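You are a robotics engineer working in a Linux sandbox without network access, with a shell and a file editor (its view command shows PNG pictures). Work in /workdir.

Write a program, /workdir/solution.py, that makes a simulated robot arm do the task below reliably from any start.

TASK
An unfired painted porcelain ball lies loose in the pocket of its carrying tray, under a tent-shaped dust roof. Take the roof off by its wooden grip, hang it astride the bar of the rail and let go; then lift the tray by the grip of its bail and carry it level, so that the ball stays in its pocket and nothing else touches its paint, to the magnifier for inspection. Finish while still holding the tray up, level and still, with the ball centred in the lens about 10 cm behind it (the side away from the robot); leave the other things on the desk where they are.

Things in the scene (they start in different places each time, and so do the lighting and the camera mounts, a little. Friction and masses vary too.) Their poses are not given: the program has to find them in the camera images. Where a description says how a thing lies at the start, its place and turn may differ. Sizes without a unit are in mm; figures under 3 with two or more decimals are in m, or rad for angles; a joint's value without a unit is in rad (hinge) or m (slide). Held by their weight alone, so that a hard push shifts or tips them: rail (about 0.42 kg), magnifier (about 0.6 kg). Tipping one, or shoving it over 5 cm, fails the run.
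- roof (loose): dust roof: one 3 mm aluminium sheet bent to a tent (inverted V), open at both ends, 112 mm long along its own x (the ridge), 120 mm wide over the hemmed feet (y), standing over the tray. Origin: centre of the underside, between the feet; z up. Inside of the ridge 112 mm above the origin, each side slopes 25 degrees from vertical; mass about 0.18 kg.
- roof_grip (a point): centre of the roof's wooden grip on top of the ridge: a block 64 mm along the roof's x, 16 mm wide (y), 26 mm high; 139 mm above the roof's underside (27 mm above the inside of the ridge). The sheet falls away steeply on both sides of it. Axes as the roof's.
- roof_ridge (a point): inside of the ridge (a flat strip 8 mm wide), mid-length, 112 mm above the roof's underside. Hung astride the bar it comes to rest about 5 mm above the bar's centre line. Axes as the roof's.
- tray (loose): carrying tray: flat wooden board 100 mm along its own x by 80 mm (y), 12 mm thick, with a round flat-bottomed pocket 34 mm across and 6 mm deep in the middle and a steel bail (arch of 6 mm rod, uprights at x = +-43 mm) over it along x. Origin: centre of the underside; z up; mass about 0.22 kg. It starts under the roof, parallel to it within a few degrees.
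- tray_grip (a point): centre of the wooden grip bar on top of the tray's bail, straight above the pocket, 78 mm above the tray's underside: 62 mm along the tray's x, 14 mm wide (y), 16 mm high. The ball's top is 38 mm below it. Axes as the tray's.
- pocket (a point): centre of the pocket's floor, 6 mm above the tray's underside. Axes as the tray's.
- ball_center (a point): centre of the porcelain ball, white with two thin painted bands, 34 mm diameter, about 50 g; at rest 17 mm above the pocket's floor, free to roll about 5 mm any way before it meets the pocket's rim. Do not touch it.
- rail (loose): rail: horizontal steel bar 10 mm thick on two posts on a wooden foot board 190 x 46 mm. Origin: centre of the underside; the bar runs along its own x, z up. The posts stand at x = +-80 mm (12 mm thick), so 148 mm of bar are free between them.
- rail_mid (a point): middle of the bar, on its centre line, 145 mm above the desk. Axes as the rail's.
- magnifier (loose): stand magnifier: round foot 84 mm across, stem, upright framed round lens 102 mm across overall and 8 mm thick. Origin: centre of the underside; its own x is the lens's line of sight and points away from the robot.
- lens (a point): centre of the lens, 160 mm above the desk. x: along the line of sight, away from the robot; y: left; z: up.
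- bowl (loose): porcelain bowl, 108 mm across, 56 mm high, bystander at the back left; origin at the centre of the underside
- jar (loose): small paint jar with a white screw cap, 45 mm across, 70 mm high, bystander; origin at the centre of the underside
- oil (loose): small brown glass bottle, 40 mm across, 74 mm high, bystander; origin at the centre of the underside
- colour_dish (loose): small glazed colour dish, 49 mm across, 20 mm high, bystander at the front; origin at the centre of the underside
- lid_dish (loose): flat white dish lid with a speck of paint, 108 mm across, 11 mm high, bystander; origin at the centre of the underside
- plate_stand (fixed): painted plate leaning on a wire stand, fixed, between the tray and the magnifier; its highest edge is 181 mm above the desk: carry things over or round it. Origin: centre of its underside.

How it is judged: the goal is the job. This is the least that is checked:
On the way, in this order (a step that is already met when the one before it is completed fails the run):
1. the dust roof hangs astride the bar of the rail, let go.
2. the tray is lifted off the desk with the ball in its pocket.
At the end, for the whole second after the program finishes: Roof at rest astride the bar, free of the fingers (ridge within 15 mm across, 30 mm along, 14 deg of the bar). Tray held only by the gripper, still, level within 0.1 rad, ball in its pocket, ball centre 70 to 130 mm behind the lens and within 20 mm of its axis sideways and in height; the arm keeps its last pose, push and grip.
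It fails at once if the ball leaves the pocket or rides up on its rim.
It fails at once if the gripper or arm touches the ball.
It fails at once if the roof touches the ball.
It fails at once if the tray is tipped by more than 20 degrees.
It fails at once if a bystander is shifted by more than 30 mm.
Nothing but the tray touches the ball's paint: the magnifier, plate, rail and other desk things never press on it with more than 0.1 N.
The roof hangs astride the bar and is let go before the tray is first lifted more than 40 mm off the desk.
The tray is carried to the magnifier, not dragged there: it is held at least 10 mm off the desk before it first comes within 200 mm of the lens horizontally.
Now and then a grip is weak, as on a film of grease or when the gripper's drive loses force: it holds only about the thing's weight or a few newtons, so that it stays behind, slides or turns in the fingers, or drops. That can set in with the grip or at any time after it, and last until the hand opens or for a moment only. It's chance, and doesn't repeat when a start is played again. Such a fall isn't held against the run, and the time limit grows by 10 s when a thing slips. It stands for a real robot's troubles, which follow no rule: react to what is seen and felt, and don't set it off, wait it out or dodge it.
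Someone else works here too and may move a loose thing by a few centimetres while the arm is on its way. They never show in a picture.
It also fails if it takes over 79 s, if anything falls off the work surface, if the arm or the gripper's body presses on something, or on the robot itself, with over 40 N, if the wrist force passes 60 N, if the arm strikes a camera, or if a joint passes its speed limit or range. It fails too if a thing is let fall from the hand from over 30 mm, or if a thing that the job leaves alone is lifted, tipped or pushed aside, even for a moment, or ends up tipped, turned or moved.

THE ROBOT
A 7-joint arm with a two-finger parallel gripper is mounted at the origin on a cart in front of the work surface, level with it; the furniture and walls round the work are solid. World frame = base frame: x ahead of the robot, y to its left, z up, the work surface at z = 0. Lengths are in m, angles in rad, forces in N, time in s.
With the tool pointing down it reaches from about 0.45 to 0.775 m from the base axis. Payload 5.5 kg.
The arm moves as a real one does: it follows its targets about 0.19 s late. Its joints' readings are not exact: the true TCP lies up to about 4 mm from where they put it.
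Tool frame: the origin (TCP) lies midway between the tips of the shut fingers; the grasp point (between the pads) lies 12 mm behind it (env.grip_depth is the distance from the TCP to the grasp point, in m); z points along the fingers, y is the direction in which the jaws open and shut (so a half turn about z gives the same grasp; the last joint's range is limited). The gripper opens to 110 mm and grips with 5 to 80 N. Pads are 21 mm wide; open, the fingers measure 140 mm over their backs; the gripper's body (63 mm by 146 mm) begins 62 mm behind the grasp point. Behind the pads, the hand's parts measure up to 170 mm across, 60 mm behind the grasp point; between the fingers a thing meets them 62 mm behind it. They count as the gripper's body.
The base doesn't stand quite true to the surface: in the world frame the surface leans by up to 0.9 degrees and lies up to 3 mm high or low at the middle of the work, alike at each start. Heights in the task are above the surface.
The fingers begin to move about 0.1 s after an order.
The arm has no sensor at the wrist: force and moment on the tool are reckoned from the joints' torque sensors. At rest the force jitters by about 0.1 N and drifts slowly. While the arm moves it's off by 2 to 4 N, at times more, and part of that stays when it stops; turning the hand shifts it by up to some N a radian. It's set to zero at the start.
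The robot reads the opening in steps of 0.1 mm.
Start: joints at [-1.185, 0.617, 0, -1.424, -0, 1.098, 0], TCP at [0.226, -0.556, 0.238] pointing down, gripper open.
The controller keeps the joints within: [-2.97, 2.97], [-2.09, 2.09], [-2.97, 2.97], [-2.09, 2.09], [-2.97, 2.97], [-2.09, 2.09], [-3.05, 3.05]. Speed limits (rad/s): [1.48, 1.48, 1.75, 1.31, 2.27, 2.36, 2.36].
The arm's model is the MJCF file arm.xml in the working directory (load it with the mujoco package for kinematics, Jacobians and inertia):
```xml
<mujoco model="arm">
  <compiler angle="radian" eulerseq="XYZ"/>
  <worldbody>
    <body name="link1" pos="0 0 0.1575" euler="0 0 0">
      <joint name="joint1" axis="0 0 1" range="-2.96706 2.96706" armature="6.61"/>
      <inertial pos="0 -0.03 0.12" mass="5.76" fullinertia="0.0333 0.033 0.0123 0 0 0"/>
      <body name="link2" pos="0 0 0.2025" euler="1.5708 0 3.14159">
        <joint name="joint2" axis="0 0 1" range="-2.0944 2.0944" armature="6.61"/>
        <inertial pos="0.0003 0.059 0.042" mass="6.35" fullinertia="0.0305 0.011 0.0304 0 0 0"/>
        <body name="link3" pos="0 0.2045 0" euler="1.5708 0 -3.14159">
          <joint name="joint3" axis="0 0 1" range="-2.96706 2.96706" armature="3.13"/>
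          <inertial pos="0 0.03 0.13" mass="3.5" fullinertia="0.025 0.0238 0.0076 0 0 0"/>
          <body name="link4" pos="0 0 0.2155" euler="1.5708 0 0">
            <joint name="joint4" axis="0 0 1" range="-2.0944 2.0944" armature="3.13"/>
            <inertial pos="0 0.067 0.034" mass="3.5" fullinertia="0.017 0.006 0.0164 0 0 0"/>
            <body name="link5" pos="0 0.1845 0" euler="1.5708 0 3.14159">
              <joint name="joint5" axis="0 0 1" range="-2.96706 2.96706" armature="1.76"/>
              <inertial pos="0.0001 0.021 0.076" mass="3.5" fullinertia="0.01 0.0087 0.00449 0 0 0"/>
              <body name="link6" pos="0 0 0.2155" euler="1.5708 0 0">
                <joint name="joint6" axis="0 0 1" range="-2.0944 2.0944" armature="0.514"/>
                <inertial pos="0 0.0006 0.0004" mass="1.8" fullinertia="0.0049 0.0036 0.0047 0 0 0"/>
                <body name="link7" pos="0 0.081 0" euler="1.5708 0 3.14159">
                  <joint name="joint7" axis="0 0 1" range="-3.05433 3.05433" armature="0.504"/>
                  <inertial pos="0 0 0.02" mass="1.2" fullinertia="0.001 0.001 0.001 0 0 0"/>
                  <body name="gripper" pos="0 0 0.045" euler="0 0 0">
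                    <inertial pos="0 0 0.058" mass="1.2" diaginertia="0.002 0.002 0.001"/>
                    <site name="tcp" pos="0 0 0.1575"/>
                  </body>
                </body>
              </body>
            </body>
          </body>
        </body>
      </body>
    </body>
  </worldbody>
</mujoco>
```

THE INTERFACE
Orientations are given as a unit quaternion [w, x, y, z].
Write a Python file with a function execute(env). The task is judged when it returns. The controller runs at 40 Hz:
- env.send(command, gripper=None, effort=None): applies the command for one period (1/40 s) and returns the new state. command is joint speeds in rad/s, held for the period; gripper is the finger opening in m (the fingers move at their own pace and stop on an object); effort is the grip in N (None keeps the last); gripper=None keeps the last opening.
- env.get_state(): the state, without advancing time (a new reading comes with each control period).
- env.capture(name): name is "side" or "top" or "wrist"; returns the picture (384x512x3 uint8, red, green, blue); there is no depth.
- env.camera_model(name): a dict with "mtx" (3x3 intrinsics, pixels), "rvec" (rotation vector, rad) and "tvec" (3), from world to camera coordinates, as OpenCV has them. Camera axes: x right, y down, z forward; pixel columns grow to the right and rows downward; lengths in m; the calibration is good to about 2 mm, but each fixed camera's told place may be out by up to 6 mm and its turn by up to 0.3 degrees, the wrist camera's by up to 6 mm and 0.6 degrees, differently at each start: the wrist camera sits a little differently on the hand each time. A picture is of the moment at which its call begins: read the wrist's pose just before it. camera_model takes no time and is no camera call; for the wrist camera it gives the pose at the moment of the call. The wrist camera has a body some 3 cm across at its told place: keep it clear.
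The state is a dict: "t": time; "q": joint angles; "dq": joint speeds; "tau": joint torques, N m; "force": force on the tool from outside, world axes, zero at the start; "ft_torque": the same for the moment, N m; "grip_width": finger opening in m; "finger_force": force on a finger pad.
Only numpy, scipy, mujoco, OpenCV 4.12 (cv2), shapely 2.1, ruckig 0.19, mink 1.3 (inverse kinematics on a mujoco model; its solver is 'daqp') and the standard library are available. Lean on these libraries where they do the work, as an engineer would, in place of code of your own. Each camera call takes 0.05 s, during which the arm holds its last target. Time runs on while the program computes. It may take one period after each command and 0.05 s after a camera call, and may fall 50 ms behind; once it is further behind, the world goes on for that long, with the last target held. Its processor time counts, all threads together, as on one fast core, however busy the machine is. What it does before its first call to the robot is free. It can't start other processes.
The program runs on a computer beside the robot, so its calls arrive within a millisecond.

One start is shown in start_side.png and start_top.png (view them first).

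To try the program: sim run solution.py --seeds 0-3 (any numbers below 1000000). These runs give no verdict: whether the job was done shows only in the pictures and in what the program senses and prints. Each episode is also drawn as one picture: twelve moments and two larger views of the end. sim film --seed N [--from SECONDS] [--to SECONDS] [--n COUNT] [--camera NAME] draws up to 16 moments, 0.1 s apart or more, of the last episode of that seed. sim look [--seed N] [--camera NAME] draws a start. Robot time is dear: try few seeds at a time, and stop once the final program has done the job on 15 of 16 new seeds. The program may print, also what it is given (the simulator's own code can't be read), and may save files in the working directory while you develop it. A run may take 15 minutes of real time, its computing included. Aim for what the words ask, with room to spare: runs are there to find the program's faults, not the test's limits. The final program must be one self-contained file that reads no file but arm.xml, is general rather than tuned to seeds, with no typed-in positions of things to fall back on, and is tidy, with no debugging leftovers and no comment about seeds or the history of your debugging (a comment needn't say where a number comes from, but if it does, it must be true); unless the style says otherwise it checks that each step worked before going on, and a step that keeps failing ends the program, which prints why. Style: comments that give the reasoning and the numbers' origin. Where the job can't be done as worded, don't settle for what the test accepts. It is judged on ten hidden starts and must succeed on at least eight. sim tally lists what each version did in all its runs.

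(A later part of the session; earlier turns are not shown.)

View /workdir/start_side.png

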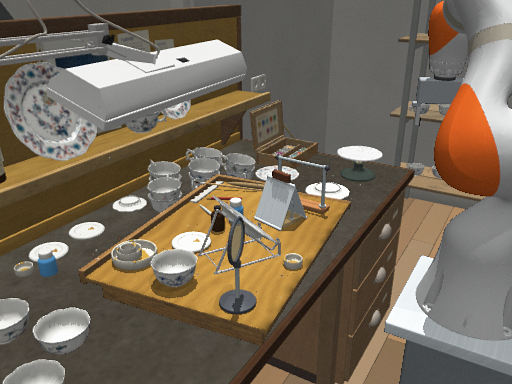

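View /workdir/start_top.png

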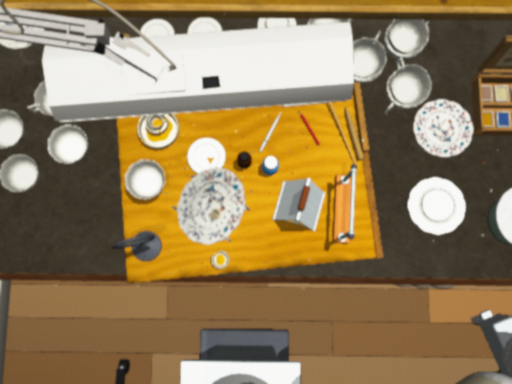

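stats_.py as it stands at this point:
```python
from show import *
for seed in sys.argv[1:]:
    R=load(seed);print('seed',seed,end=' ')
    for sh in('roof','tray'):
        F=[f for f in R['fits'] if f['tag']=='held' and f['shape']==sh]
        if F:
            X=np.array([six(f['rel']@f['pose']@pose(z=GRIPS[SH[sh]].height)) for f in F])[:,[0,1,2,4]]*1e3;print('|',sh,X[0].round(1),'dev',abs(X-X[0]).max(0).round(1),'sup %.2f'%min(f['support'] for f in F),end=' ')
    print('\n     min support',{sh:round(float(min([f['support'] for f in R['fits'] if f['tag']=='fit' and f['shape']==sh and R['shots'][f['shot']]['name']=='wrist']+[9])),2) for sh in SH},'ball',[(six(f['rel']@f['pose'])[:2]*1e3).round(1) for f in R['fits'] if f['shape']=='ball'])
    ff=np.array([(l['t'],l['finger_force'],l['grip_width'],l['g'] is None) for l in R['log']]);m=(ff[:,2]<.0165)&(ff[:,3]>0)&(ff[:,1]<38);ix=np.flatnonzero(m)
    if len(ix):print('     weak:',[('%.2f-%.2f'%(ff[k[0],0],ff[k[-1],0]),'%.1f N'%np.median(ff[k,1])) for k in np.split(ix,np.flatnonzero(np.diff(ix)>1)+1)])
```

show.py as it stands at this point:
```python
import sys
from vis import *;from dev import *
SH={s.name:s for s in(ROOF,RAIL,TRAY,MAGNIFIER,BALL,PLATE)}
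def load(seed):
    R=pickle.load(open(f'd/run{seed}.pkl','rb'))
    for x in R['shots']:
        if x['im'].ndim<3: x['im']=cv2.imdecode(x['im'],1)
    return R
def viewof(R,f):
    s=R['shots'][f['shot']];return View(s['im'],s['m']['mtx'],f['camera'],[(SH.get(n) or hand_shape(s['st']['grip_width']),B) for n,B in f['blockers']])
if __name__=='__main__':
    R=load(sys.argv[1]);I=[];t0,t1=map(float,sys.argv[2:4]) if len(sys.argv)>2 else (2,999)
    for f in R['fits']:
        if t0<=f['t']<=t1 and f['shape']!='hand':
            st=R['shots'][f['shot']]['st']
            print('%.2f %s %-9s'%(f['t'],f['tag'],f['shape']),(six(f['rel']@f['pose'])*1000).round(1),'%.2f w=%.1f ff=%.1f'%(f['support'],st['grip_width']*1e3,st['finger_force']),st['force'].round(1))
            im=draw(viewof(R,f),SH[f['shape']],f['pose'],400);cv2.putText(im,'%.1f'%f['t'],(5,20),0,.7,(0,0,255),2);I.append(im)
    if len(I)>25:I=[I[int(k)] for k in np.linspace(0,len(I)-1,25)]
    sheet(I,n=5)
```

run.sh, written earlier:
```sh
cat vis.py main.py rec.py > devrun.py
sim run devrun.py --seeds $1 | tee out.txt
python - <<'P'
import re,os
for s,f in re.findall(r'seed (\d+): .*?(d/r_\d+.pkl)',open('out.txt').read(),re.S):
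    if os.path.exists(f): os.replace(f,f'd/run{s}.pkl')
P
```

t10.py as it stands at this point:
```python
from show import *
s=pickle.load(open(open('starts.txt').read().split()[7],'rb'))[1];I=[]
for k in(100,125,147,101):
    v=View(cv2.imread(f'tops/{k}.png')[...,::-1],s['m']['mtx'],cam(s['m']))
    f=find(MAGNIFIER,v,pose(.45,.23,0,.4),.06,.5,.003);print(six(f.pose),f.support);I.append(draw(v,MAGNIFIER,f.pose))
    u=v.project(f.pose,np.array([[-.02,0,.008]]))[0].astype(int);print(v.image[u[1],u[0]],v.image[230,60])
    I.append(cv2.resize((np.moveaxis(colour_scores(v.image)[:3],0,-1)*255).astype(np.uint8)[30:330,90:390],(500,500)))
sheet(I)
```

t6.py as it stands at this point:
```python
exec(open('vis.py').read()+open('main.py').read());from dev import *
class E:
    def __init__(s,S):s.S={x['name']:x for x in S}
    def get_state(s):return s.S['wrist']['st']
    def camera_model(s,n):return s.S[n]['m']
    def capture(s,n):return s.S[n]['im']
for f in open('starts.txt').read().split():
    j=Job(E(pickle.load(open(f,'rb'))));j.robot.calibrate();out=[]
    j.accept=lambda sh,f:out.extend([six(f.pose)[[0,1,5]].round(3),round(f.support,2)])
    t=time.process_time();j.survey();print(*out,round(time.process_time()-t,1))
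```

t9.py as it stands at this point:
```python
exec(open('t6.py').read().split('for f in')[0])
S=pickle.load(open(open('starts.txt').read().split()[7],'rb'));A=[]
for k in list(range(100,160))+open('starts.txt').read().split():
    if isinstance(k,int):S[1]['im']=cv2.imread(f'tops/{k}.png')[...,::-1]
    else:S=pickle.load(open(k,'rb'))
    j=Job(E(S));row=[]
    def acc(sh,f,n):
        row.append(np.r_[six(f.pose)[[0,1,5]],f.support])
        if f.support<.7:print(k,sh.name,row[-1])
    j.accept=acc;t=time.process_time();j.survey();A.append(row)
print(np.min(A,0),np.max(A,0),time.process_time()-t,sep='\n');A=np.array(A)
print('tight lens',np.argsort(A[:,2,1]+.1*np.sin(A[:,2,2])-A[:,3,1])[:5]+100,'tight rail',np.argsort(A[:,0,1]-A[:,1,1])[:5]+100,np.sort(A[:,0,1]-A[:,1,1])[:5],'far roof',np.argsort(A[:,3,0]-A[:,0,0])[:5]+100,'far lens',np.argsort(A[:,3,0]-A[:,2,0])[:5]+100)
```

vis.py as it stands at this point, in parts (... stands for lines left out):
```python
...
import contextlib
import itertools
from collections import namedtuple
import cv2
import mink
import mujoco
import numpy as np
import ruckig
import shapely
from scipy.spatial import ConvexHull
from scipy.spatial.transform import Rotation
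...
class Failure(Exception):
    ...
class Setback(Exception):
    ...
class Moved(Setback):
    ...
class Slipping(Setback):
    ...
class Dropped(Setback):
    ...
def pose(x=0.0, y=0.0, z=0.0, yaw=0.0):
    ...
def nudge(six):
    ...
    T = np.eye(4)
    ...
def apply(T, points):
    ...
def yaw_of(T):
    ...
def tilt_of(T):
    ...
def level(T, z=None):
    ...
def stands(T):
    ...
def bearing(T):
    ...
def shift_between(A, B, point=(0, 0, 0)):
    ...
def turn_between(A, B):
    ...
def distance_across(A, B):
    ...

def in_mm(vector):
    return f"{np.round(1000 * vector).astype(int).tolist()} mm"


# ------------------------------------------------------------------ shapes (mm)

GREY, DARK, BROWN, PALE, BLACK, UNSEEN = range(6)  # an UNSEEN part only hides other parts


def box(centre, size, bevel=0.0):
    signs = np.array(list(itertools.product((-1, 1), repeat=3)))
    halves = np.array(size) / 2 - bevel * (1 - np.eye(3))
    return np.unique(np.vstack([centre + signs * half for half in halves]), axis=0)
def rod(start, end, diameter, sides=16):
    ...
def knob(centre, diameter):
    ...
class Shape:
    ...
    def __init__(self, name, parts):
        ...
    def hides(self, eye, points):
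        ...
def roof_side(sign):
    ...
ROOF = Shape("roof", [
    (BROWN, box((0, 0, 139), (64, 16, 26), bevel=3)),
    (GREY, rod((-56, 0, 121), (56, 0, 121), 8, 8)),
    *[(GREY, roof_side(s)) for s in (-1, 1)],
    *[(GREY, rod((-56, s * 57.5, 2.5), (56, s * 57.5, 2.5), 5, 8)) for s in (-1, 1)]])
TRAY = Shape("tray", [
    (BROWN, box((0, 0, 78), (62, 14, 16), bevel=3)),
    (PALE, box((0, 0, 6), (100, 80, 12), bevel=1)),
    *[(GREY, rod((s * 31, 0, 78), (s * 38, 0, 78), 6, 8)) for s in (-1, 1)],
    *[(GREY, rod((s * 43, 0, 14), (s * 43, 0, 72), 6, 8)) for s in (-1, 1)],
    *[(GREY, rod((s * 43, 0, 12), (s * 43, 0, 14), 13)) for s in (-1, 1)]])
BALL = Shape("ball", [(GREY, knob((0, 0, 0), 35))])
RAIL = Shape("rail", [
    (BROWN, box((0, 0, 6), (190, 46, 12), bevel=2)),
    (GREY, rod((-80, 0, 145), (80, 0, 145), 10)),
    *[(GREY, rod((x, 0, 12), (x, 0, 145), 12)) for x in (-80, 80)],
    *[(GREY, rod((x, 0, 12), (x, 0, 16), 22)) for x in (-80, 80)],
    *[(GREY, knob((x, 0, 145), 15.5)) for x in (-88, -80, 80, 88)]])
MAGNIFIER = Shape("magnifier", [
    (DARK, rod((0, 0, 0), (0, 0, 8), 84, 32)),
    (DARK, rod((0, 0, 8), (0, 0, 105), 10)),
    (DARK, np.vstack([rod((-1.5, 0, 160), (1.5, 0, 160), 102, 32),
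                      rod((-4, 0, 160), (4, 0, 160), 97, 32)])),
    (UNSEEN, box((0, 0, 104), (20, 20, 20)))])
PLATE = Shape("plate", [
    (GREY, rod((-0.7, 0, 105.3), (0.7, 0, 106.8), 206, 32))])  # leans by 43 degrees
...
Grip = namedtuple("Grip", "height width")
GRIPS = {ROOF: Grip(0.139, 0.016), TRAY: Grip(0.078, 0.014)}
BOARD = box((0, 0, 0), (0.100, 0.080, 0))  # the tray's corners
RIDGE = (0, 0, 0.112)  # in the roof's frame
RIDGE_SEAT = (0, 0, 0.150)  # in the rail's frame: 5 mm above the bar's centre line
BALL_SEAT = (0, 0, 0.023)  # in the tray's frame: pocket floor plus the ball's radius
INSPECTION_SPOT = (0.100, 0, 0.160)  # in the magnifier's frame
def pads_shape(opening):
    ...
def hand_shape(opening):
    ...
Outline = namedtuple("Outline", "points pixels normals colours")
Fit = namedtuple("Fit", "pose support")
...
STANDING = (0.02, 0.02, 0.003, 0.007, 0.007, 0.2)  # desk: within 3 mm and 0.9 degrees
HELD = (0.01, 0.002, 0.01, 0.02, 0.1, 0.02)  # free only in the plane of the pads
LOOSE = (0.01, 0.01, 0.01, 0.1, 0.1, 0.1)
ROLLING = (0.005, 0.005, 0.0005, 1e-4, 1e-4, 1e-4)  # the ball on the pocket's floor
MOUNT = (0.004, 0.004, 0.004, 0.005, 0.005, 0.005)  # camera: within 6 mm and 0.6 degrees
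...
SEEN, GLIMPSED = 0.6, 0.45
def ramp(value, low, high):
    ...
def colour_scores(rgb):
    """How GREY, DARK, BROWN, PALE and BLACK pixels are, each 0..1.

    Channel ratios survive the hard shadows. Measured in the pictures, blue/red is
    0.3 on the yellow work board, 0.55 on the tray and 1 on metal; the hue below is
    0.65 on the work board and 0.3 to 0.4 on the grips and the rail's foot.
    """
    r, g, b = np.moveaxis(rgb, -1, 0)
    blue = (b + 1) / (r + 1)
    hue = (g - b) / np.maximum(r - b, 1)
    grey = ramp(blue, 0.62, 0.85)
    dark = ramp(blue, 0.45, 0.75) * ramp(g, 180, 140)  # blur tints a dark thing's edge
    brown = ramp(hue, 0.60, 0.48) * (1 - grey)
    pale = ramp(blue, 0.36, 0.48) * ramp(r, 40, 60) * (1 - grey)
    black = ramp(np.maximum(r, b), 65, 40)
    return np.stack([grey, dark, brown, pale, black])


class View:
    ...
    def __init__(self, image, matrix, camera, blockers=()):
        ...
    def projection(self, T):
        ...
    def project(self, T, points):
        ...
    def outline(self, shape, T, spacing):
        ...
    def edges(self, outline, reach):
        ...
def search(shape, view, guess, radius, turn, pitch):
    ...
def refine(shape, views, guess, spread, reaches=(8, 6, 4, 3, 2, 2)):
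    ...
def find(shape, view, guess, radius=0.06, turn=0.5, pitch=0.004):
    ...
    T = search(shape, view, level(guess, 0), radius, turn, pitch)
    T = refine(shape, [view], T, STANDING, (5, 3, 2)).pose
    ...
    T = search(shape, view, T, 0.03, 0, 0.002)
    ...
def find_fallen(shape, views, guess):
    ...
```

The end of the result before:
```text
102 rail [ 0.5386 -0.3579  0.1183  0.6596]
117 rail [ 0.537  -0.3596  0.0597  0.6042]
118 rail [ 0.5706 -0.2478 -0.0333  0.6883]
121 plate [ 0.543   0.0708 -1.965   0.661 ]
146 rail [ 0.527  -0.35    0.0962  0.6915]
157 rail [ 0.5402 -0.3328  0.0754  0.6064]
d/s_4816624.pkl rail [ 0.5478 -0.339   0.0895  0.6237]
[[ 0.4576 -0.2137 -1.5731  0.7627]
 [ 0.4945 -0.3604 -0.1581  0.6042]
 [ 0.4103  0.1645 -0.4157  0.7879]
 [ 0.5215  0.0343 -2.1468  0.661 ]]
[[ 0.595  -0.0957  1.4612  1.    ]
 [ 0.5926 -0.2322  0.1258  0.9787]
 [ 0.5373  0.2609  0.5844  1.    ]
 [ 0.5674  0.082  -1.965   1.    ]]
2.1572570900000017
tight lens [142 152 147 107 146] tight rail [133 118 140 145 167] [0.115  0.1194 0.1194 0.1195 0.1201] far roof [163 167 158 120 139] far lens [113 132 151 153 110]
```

```bash
cd /workdir; sed -i 's/(100,125,147,101)/(142,152,113,121)/; s/f=find(MAGNIFIER,v,pose(.45,.23,0,.4),.06,.5,.003)/f=max((find(MAGNIFIER,v,pose(.47,y),(.1,.14),np.pi\/2,.007) for y in(0,.28)),key=lambda f:f.support)/' t10.py; python t10.py; sh run.sh 142,133,113; python stats_.py 142 133 113
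```

View /workdir/m.png

```text
[ 0.4103  0.1822 -0.0003  0.0001  0.0006  0.1472] 0.9090909090909091
[99. 99. 98.] [61. 54. 42.]
[ 0.4261  0.1655 -0.0003  0.0001  0.0001  0.2447] 1.0
[86. 92. 93.] [61. 55. 45.]
[ 0.5373  0.2485 -0.0002  0.0001 -0.0014  0.2212] 1.0
[106. 103. 111.] [58. 50. 41.]
[ 0.43    0.2105 -0.0002  0.0001  0.0008  0.3656] 0.9696969696969697
[ 96.  97. 104.] [60. 55. 44.]
seed 142: ran (38.8 s, 2.5 s of it while the program computed)
  peaks (forces smoothed over 0.04 s; joint_speed as a share of its limit): {'wrist_N': 12.33, 'joint_speed': 0.46}
  printed:
     20.7 s  the roof hangs [-1, -3, -4] mm from the middle of the bar
     37.3 s  the ball is [-1, 10, 0] mm from the spot 10 cm behind the lens; the tray leans by 0.014 rad
    d/r_4615494.pkl
seed 133: ran (40.21 s, 2.43 s of it while the program computed)
  peaks (forces smoothed over 0.04 s; joint_speed as a share of its limit): {'wrist_N': 10.46, 'joint_speed': 0.53}; upsets: ['rail was moved 21 mm at 5.1 s']
  printed:
     22.3 s  the roof hangs [0, -1, -3] mm from the middle of the bar
     38.7 s  the ball is [0, 3, 0] mm from the spot 10 cm behind the lens; the tray leans by 0.018 rad
    d/r_4563779.pkl
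seed 113: stopped at 32.37 s: the arm or the gripper's body pressed on something with over 40 N (gripper body/arm wrist3 on desk_lamp_c0) (32.37 s, 2.23 s of it while the program computed)
  peaks (forces smoothed over 0.04 s; joint_speed as a share of its limit): {'wrist_N': 40.9, 'joint_speed': 0.45}
  printed:
     20.5 s  the roof hangs [0, 0, -3] mm from the middle of the bar
seed 113 drawn, picture: /workdir/pics/film_22_113.png
seed 133 drawn, picture: /workdir/pics/film_22_133.png
seed 142 drawn, picture: /workdir/pics/film_22_142.png
3 run
seed 142 | roof [ 1.3  0.1 19.  13.3] dev [0.4 0.4 1.3 3.6] sup 0.92 | tray [ 0.2  0.  15.5  9.5] dev [ 0.2  0.2  0.5 29.9] sup 0.85 
     min support {'roof': 0.85, 'rail': 0.74, 'tray': 0.84, 'magnifier': 0.92, 'ball': 0.87, 'plate': 0.7} ball [array([-1.7, -2.3]), array([4.1, 0.2])]
seed 133 | roof [ 0.8  0.1 18.8 -1.1] dev [0.8 0.2 2.5 8.4] sup 0.86 | tray [-0.2 -0.  16.2  8.2] dev [ 0.3  0.2  0.8 24.6] sup 0.85 
     min support {'roof': 0.94, 'rail': 0.79, 'tray': 0.82, 'magnifier': 0.86, 'ball': 0.88, 'plate': 0.9} ball [array([ 0.8, -1.3]), array([ 1.8, -1.2])]
Traceback (most recent call last):
  File "/workdir/stats_.py", line 3, in <module>
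    R=load(seed);print('seed',seed,end=' ')
  File "/workdir/show.py", line 5, in load
    R=pickle.load(open(f'd/run{seed}.pkl','rb'))
                  ~~~~^^^^^^^^^^^^^^^^^^^^^^^^^
FileNotFoundError: [Errno 2] No such file or directory: 'd/run113.pkl'
```

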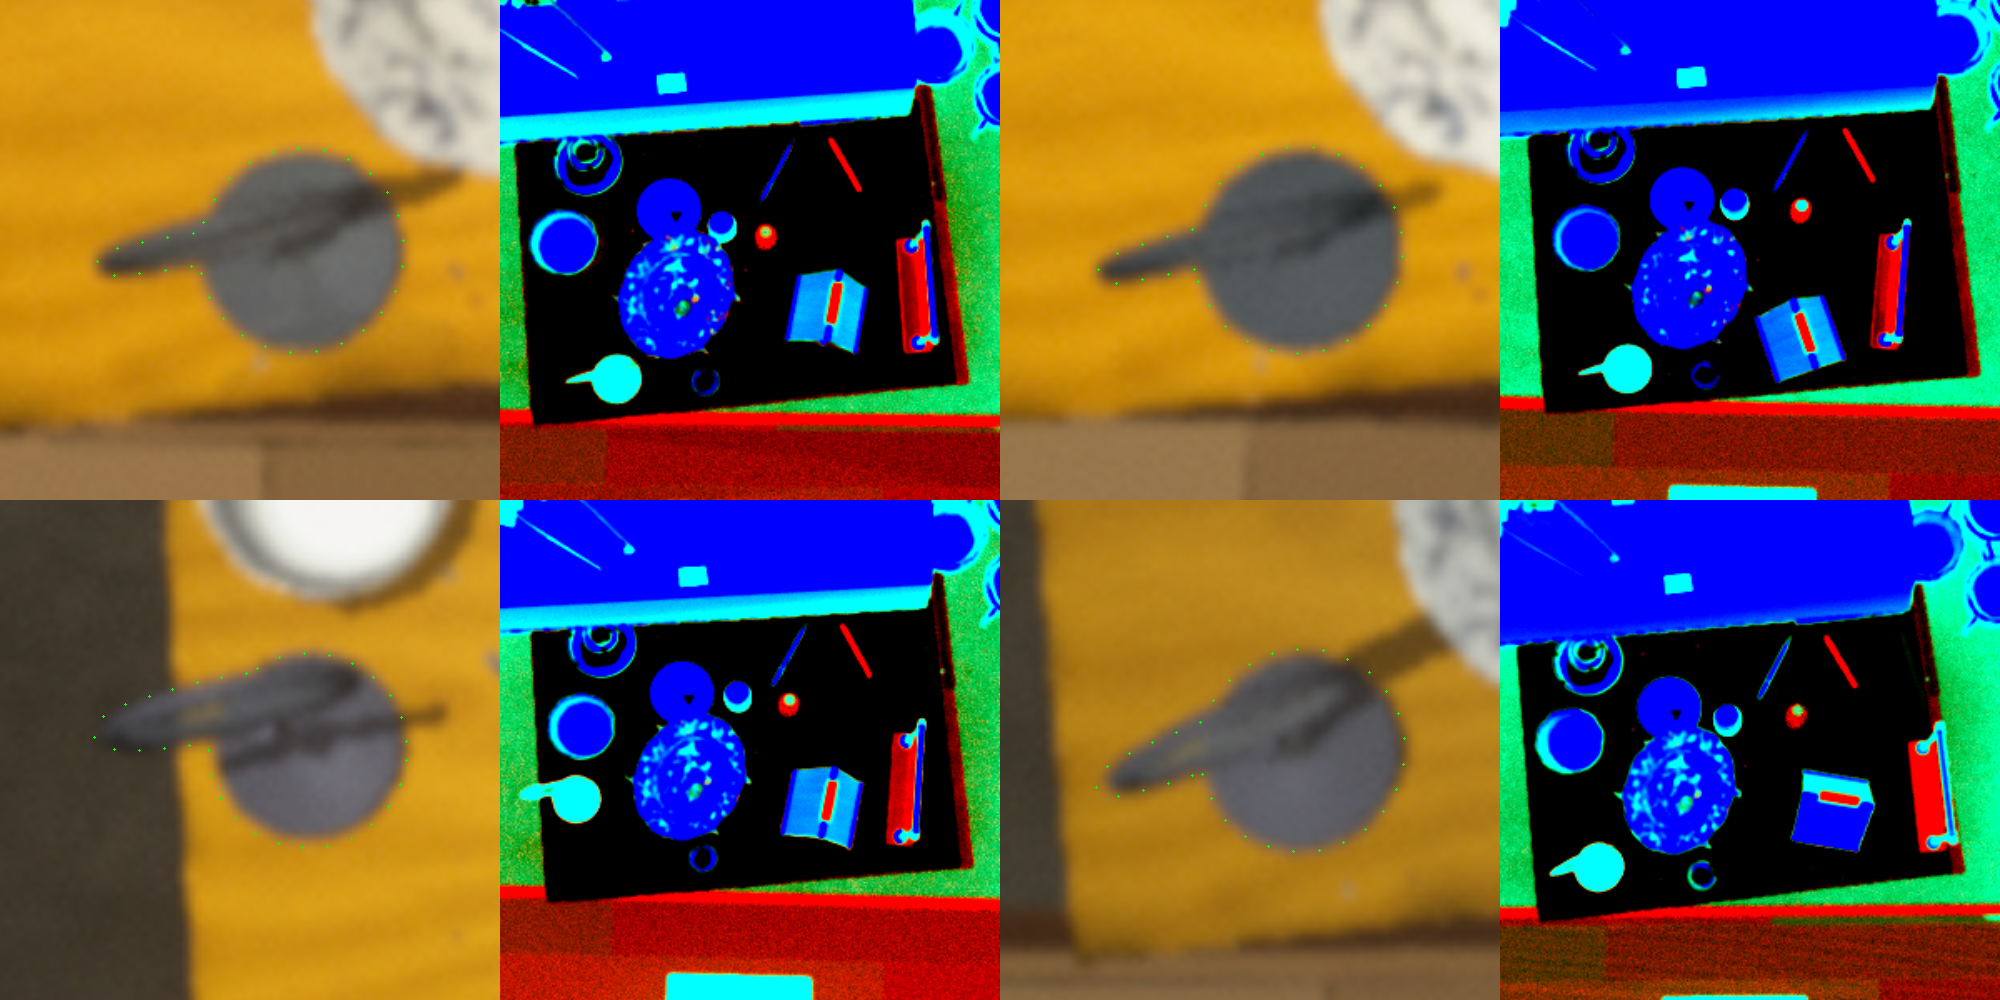

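View /workdir/pics/film_22_113.png

```bash
cd /workdir; cat > t11.py <<'E'
exec(open('t6.py').read().split('for f in')[0])
S=pickle.load(open(open('starts.txt').read().split()[7],'rb'))
S[1]['im']=cv2.imread(f'tops/142.png')[...,::-1];j=Job(E(S));top=j.robot.view('top')
for t in TILES: f=find(MAGNIFIER,top,t,TILE_RADII,np.pi/2,.007);print(six(f.pose),f.support)
I=[]
for k in(2,7):
    S=pickle.load(open(open('starts.txt').read().split()[k],'rb'))
    I+=[cv2.resize(S[0]['im'][0:170,0:330,::-1],None,fx=3,fy=3,interpolation=cv2.INTER_CUBIC),cv2.resize(S[1]['im'][0:170,30:360,::-1],None,fx=3,fy=3,interpolation=cv2.INTER_CUBIC)]
sheet(I,n=2)
E
python t11.py
```

View /workdir/m.png

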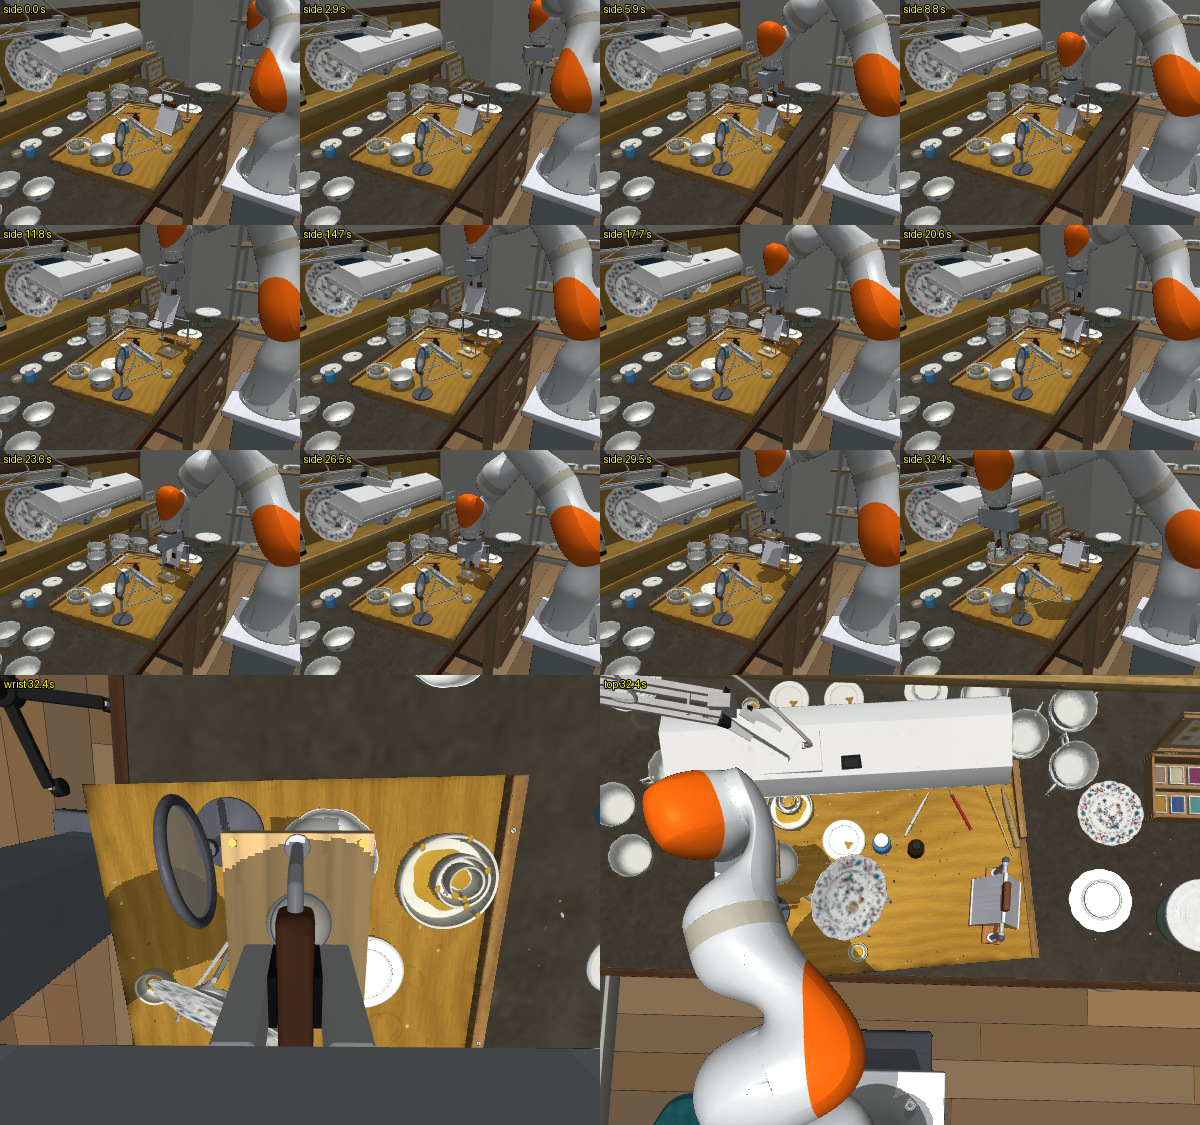

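```text
[ 0.5009 -0.1677  0.     -0.     -0.      1.3813] 0.2413793103448276
[ 0.5517  0.0903 -0.     -0.0003 -0.0005 -0.1879] 0.43333333333333335
[ 0.4103  0.1822 -0.0003  0.0001  0.0006  0.1472] 0.9090909090909091
[ 0.748  -0.3959  0.0001  0.0002  0.0005 -0.8321] 0.24390243902439024
[ 0.6011  0.0443 -0.      0.0001 -0.      0.1725] 0.3870967741935484
[ 0.7292  0.3869 -0.      0.0002 -0.0002 -0.0043] 0.3783783783783784
```

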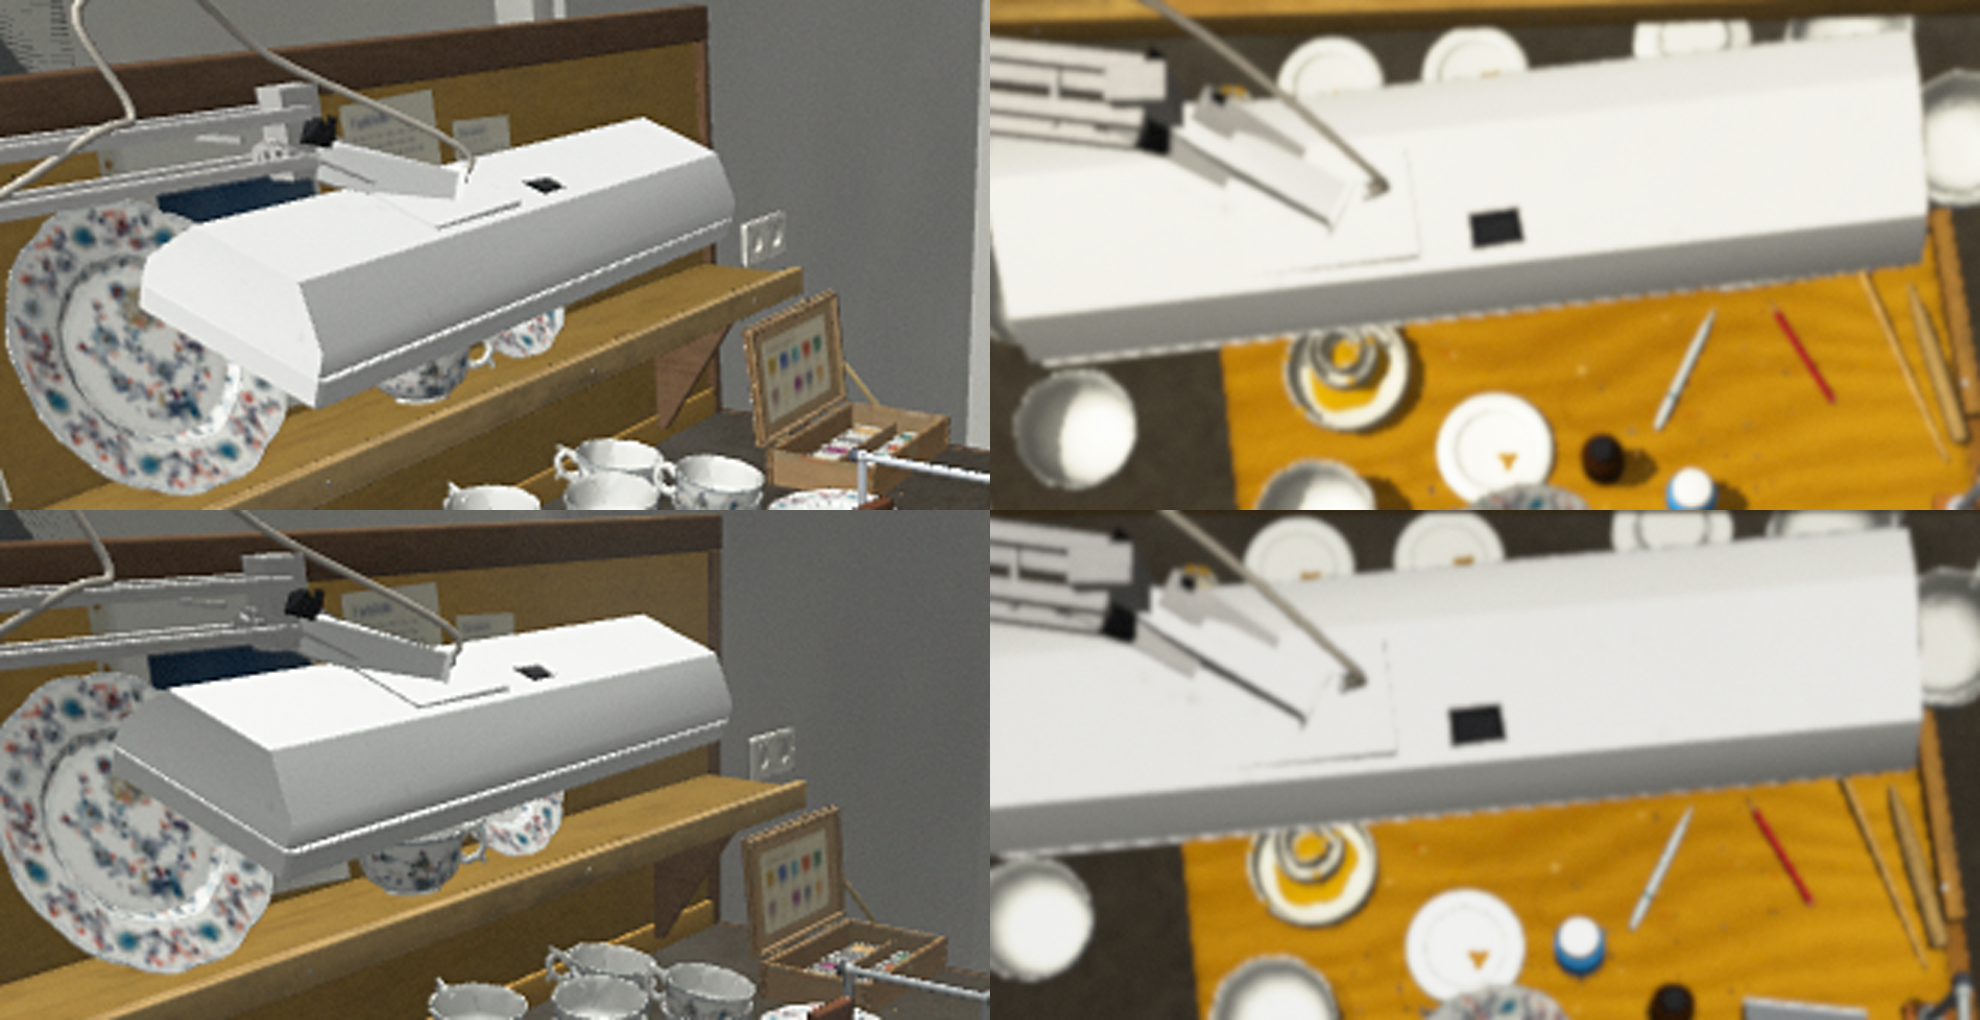

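```bash
cd /workdir; cat > t12.py <<'E'
from show import *
from scipy.optimize import least_squares
F=open('starts.txt').read().split()
def corners(x):
    L,W,zl,l,w,zt,zb=x
    return dict(lipL=(-W,L,zl),lipR=(-W,-L,zl),lipBL=(W,L,zl),lipBR=(W,-L,zl),tFL=(-w,l,zt),tFR=(-w,-l,zt),tBL=(w,l,zt),tBR=(w,-l,zt),bot=(-W+.003,L-.003,zb))
obs={2:(dict(lipL=(320,385),bot=(313,407),tFL=(299,281),tFR=(716,151),lipR=(733,207),tBL=(198,223),tBR=(644,119),lipBL=(141,287)),dict(lipL=(1032,363),lipR=(1922,262),tFL=(1010,320),tFR=(1927,215),lipBR=(1913,28))),
7:(dict(lipL=(288,852),bot=(284,874),tFL=(272,751),tFR=(718,655),lipR=(732,709),tBL=(171,687),tBR=(645,616),lipBL=(115,746)),dict(lipR=(1917,767),tFR=(1921,720),lipBR=(1907,530)))}
VV={k:[View(s['im'],s['m']['mtx'],cam(s['m'])) for s in pickle.load(open(F[k],'rb'))] for k in obs}
def res(x):
    C=corners(x[3:]);T=pose(x[0],x[1],0,x[2]);r=[]
    for k,o in obs.items():
        for c in(0,1):
            for n,p in o[c].items():
                uv=(np.array(p)-[990*c,510*(k==7)]+.5)/3-.5+[30*c,0];r+=list(VV[k][c].project(T,np.array([C[n]]))[0]-uv)
    return np.array(r)
r=least_squares(res,[.79,.07,.08,.32,.08,.4,.31,.05,.47,.39],loss='soft_l1');print(r.x,r.fun.round(1))
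L,W,zl,l,w,zt,zb=r.x[3:]*1000
LAMP=Shape('lamp',[(GREY,np.vstack([box((0,0,zl),(2*W,2*L,0)),box((0,0,zt),(2*w,2*l,0))]))]);I=[]
for f in F:
    side,top,_=[View(s['im'],s['m']['mtx'],cam(s['m'])) for s in pickle.load(open(f,'rb'))]
    t=time.process_time();g=find(LAMP,top,pose(.775),(.15,.2),.4,.01);t=time.process_time()-t;h=refine(LAMP,[top,side],g.pose,STANDING)
    print(six(g.pose)[[0,1,5]],round(g.support,2),apply(g.pose,(-W/1000,.2,0)),six(h.pose)[[0,1,2,5]],round(h.support,2),round(t,2));I+=[draw(top,LAMP,g.pose),draw(side,LAMP,g.pose)]
sheet(I[:8])
E
python t12.py; sed -i 's/if f.support<.7:/if f.support<.6 or (sh is MAGNIFIER and yaw_of(f.pose)<.1):/' t9.py; python t9.py | head -4
```

View /workdir/m.png

```text
[0.7845 0.0747 0.0803 0.3086 0.075  0.419  0.2941 0.0589 0.4742 0.3966] [ -0.4  -5.3   3.6  -2.1   0.5  -1.4   1.4  -2.7   3.6  -2.6 -11.3  13.8  -9.4   6.6   2.1  20.3  -0.2   0.7   5.    1.1   2.6  -2.   -0.4  -0.4  -1.8  10.   -1.5  -2.7
   1.2   0.8  -0.8  -0.5  -0.7  -2.    1.9  -0.7 -11.9  15.  -10.9   8.2  -0.2  23.3   4.2  -0.3   0.1  -2.4  -1.3   7. ]
[0.7814 0.0894 0.0839] 0.5 [0.6899 0.2825 0.    ] [0.7803 0.0833 0.0076 0.0826] 0.42 0.06
[0.7725 0.0955 0.0872] 0.51 [ 0.6803  0.2882 -0.    ] [0.7714 0.0931 0.004  0.0881] 0.38 0.06
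[0.7817 0.0928 0.0861] 0.5 [0.6897 0.2856 0.    ] [0.7811 0.0925 0.0018 0.0863] 0.38 0.05
[ 0.8263 -0.0863 -0.0011] 0.52 [ 0.7515  0.1138 -0.0004] [ 0.8265 -0.0862 -0.0008 -0.001 ] 0.37 0.06
[ 0.8151 -0.0758 -0.0097] 0.47 [0.742  0.1249 0.0001] [ 0.8125 -0.0747  0.0072 -0.0112] 0.41 0.05
[ 0.8166 -0.1054 -0.0068] 0.47 [0.7429 0.0951 0.    ] [ 0.8151 -0.1063  0.0033 -0.0061] 0.29 0.05
[ 0.7943 -0.0926  0.0941] 0.32 [0.7008 0.0995 0.0001] [ 0.7941 -0.0865 -0.0007  0.0932] 0.33 0.05
[ 0.7922 -0.0713  0.0936] 0.36 [ 0.6988  0.1208 -0.0001] [ 0.793  -0.0705 -0.0024  0.0933] 0.37 0.06
[ 0.8176 -0.0793 -0.006 ] 0.48 [0.7438 0.1212 0.0001] [ 0.8178 -0.0788 -0.     -0.0061] 0.36 0.05
[ 0.8239 -0.0808 -0.0063] 0.47 [0.7502 0.1197 0.0001] [ 0.8227 -0.0817  0.0029 -0.0067] 0.42 0.05
[ 0.7918 -0.084   0.0861] 0.36 [0.6998 0.1088 0.    ] [ 0.7909 -0.077   0.0014  0.0854] 0.25 0.05
[ 0.7834 -0.0753  0.0884] 0.34 [0.691  0.1173 0.0002] [ 0.7828 -0.0761 -0.0019  0.0819] 0.28 0.06
107 magnifier [ 0.4417  0.2267 -0.4157  0.7879]
124 magnifier [0.4348 0.1808 0.0998 0.8485]
156 magnifier [0.4408 0.2284 0.0736 0.9412]
[[ 0.4576 -0.2137 -1.5731  0.7627]
```

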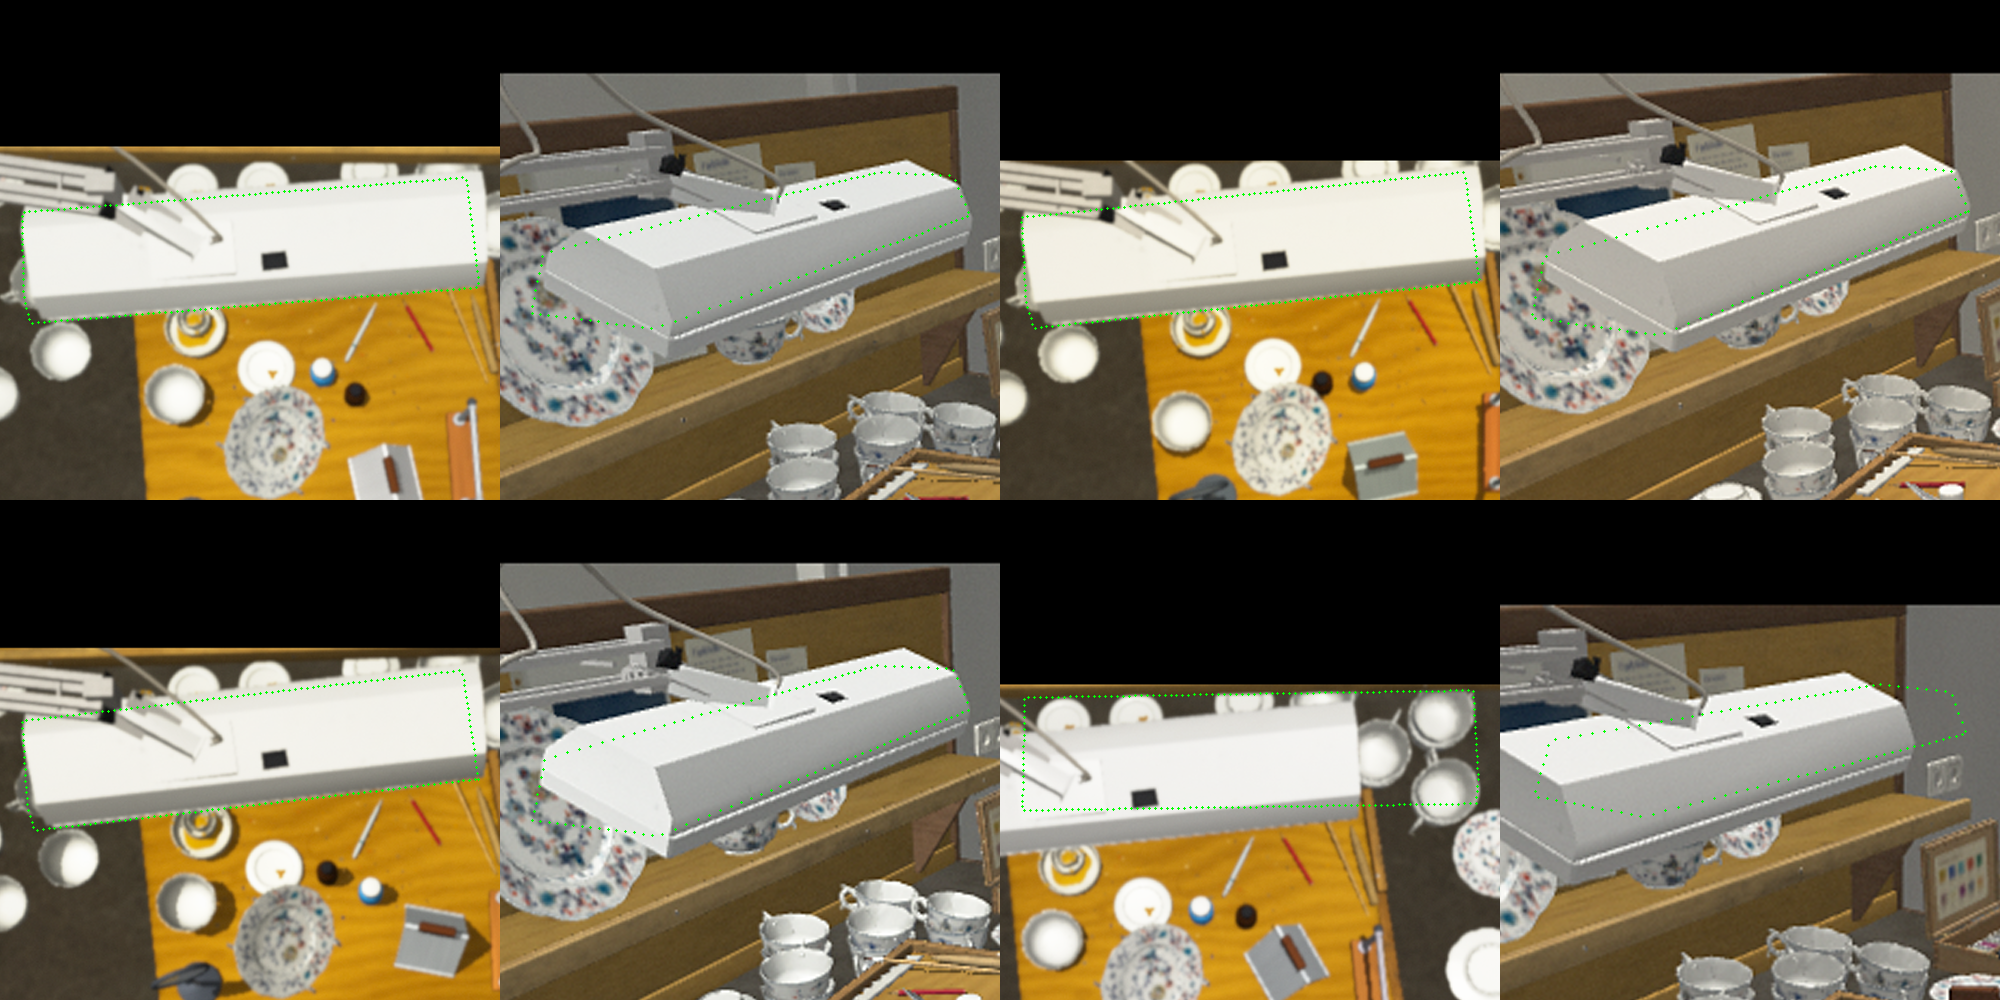

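```bash
cd /workdir; python - <<'E'
s=open('vis.py').read()
s=s.replace("GREY, DARK, BROWN, PALE, BLACK, UNSEEN = range(6)  # an UNSEEN part only hides other parts","# An UNSEEN part has no outline of its own; it only hides other parts.\nGREY, WHITE, DARK, BROWN, PALE, BLACK, UNSEEN = range(7)")
s=s.replace("How GREY, DARK,","How GREY, WHITE, DARK,").replace("    dark = ","    white = grey * ramp(g, 75, 100)\n    dark = ").replace("[grey, dark,","[grey, white, dark,")
open('vis.py','w').write(s)
s=open('t12.py').read()
s=s.replace("L,W,zl,l,w,zt,zb=x\n","L,W,zl,l,w,zt,zb,zl2,w2,zt2=x\n").replace("lipBL=(W,L,zl),lipBR=(W,-L,zl)","lipBL=(W,L,zl2),lipBR=(W,-L,zl2)").replace("tBL=(w,l,zt),tBR=(w,-l,zt)","tBL=(w2,l,zt2),tBR=(w2,-l,zt2)").replace(".47,.39]",".47,.39,.43,.05,.49]").replace("L,W,zl,l,w,zt,zb=r.x[3:]*1000","W=r.x[4]*1000").replace("(GREY,np.vstack([box((0,0,zl),(2*W,2*L,0)),box((0,0,zt),(2*w,2*l,0))]))","(WHITE,1000*np.array([(x,s*y,z) for x,y,z in corners(r.x[3:]).values() for s in(1,-1)]))")
open('t12.py','w').write(s)
E
python t12.py
```

View /workdir/m.png

```text
[0.782  0.0776 0.0844 0.3056 0.0691 0.4122 0.2958 0.0593 0.4728 0.396  0.4651 0.0198 0.504 ] [-0.8 -2.   2.8 -2.   0.5  0.   1.6 -2.1  1.3 -0.1 -0.2  0.5  1.2 -3.3  0.5 -1.7  1.2  0.4  1.3  0.2  0.7  0.3 -1.   0.6 -1.   2.5 -2.   0.6  0.3  0.9 -0.9  0.9 -0.4
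 -1.4 -0.6  1.7 -0.6  1.7  0.1 -1.4 -1.   0.9  0.3 -1.3 -0.6 -1.3  0.2 -0.8]
[0.7803 0.0774 0.0844] 0.59 [0.6946 0.2709 0.003 ] [ 0.7836  0.0843 -0.0096  0.0854] 0.5 0.07
[0.7718 0.0832 0.0875] 0.57 [0.6855 0.2764 0.0015] [0.7724 0.0858 0.0005 0.0889] 0.62 0.05
[0.7807 0.0795 0.087 ] 0.6 [0.6945 0.2727 0.0036] [ 0.7822  0.0864 -0.0029  0.0902] 0.52 0.06
[0.7762 0.0741 0.0916] 0.63 [0.6891 0.2669 0.0033] [0.7756 0.0757 0.0056 0.0936] 0.68 0.07
[0.7712 0.0769 0.0848] 0.6 [ 0.6854  0.2703 -0.0011] [ 0.7728  0.0817 -0.005   0.0875] 0.63 0.05
[0.775  0.0759 0.0835] 0.59 [ 0.6894  0.2694 -0.    ] [0.7746 0.0795 0.0008 0.0875] 0.6 0.05
[0.7761 0.0771 0.0935] 0.64 [0.6886 0.2698 0.0041] [0.7758 0.0802 0.0043 0.0958] 0.58 0.05
[0.7814 0.03   0.0926] 0.39 [0.694  0.2228 0.0001] [0.7815 0.0278 0.0009 0.0944] 0.43 0.05
[0.7753 0.0753 0.0825] 0.57 [0.6899 0.2689 0.0027] [0.7747 0.0763 0.0045 0.0825] 0.62 0.05
[0.784  0.0791 0.0919] 0.66 [0.6968 0.2719 0.0034] [ 0.7848  0.0884 -0.0111  0.0791] 0.51 0.05
[0.7761 0.0783 0.085 ] 0.62 [0.6903 0.2717 0.0022] [ 0.7774  0.0838 -0.0031  0.0881] 0.56 0.05
[0.7682 0.0764 0.0862] 0.61 [0.6822 0.2698 0.0015] [0.7668 0.0767 0.0072 0.0905] 0.52 0.05
```

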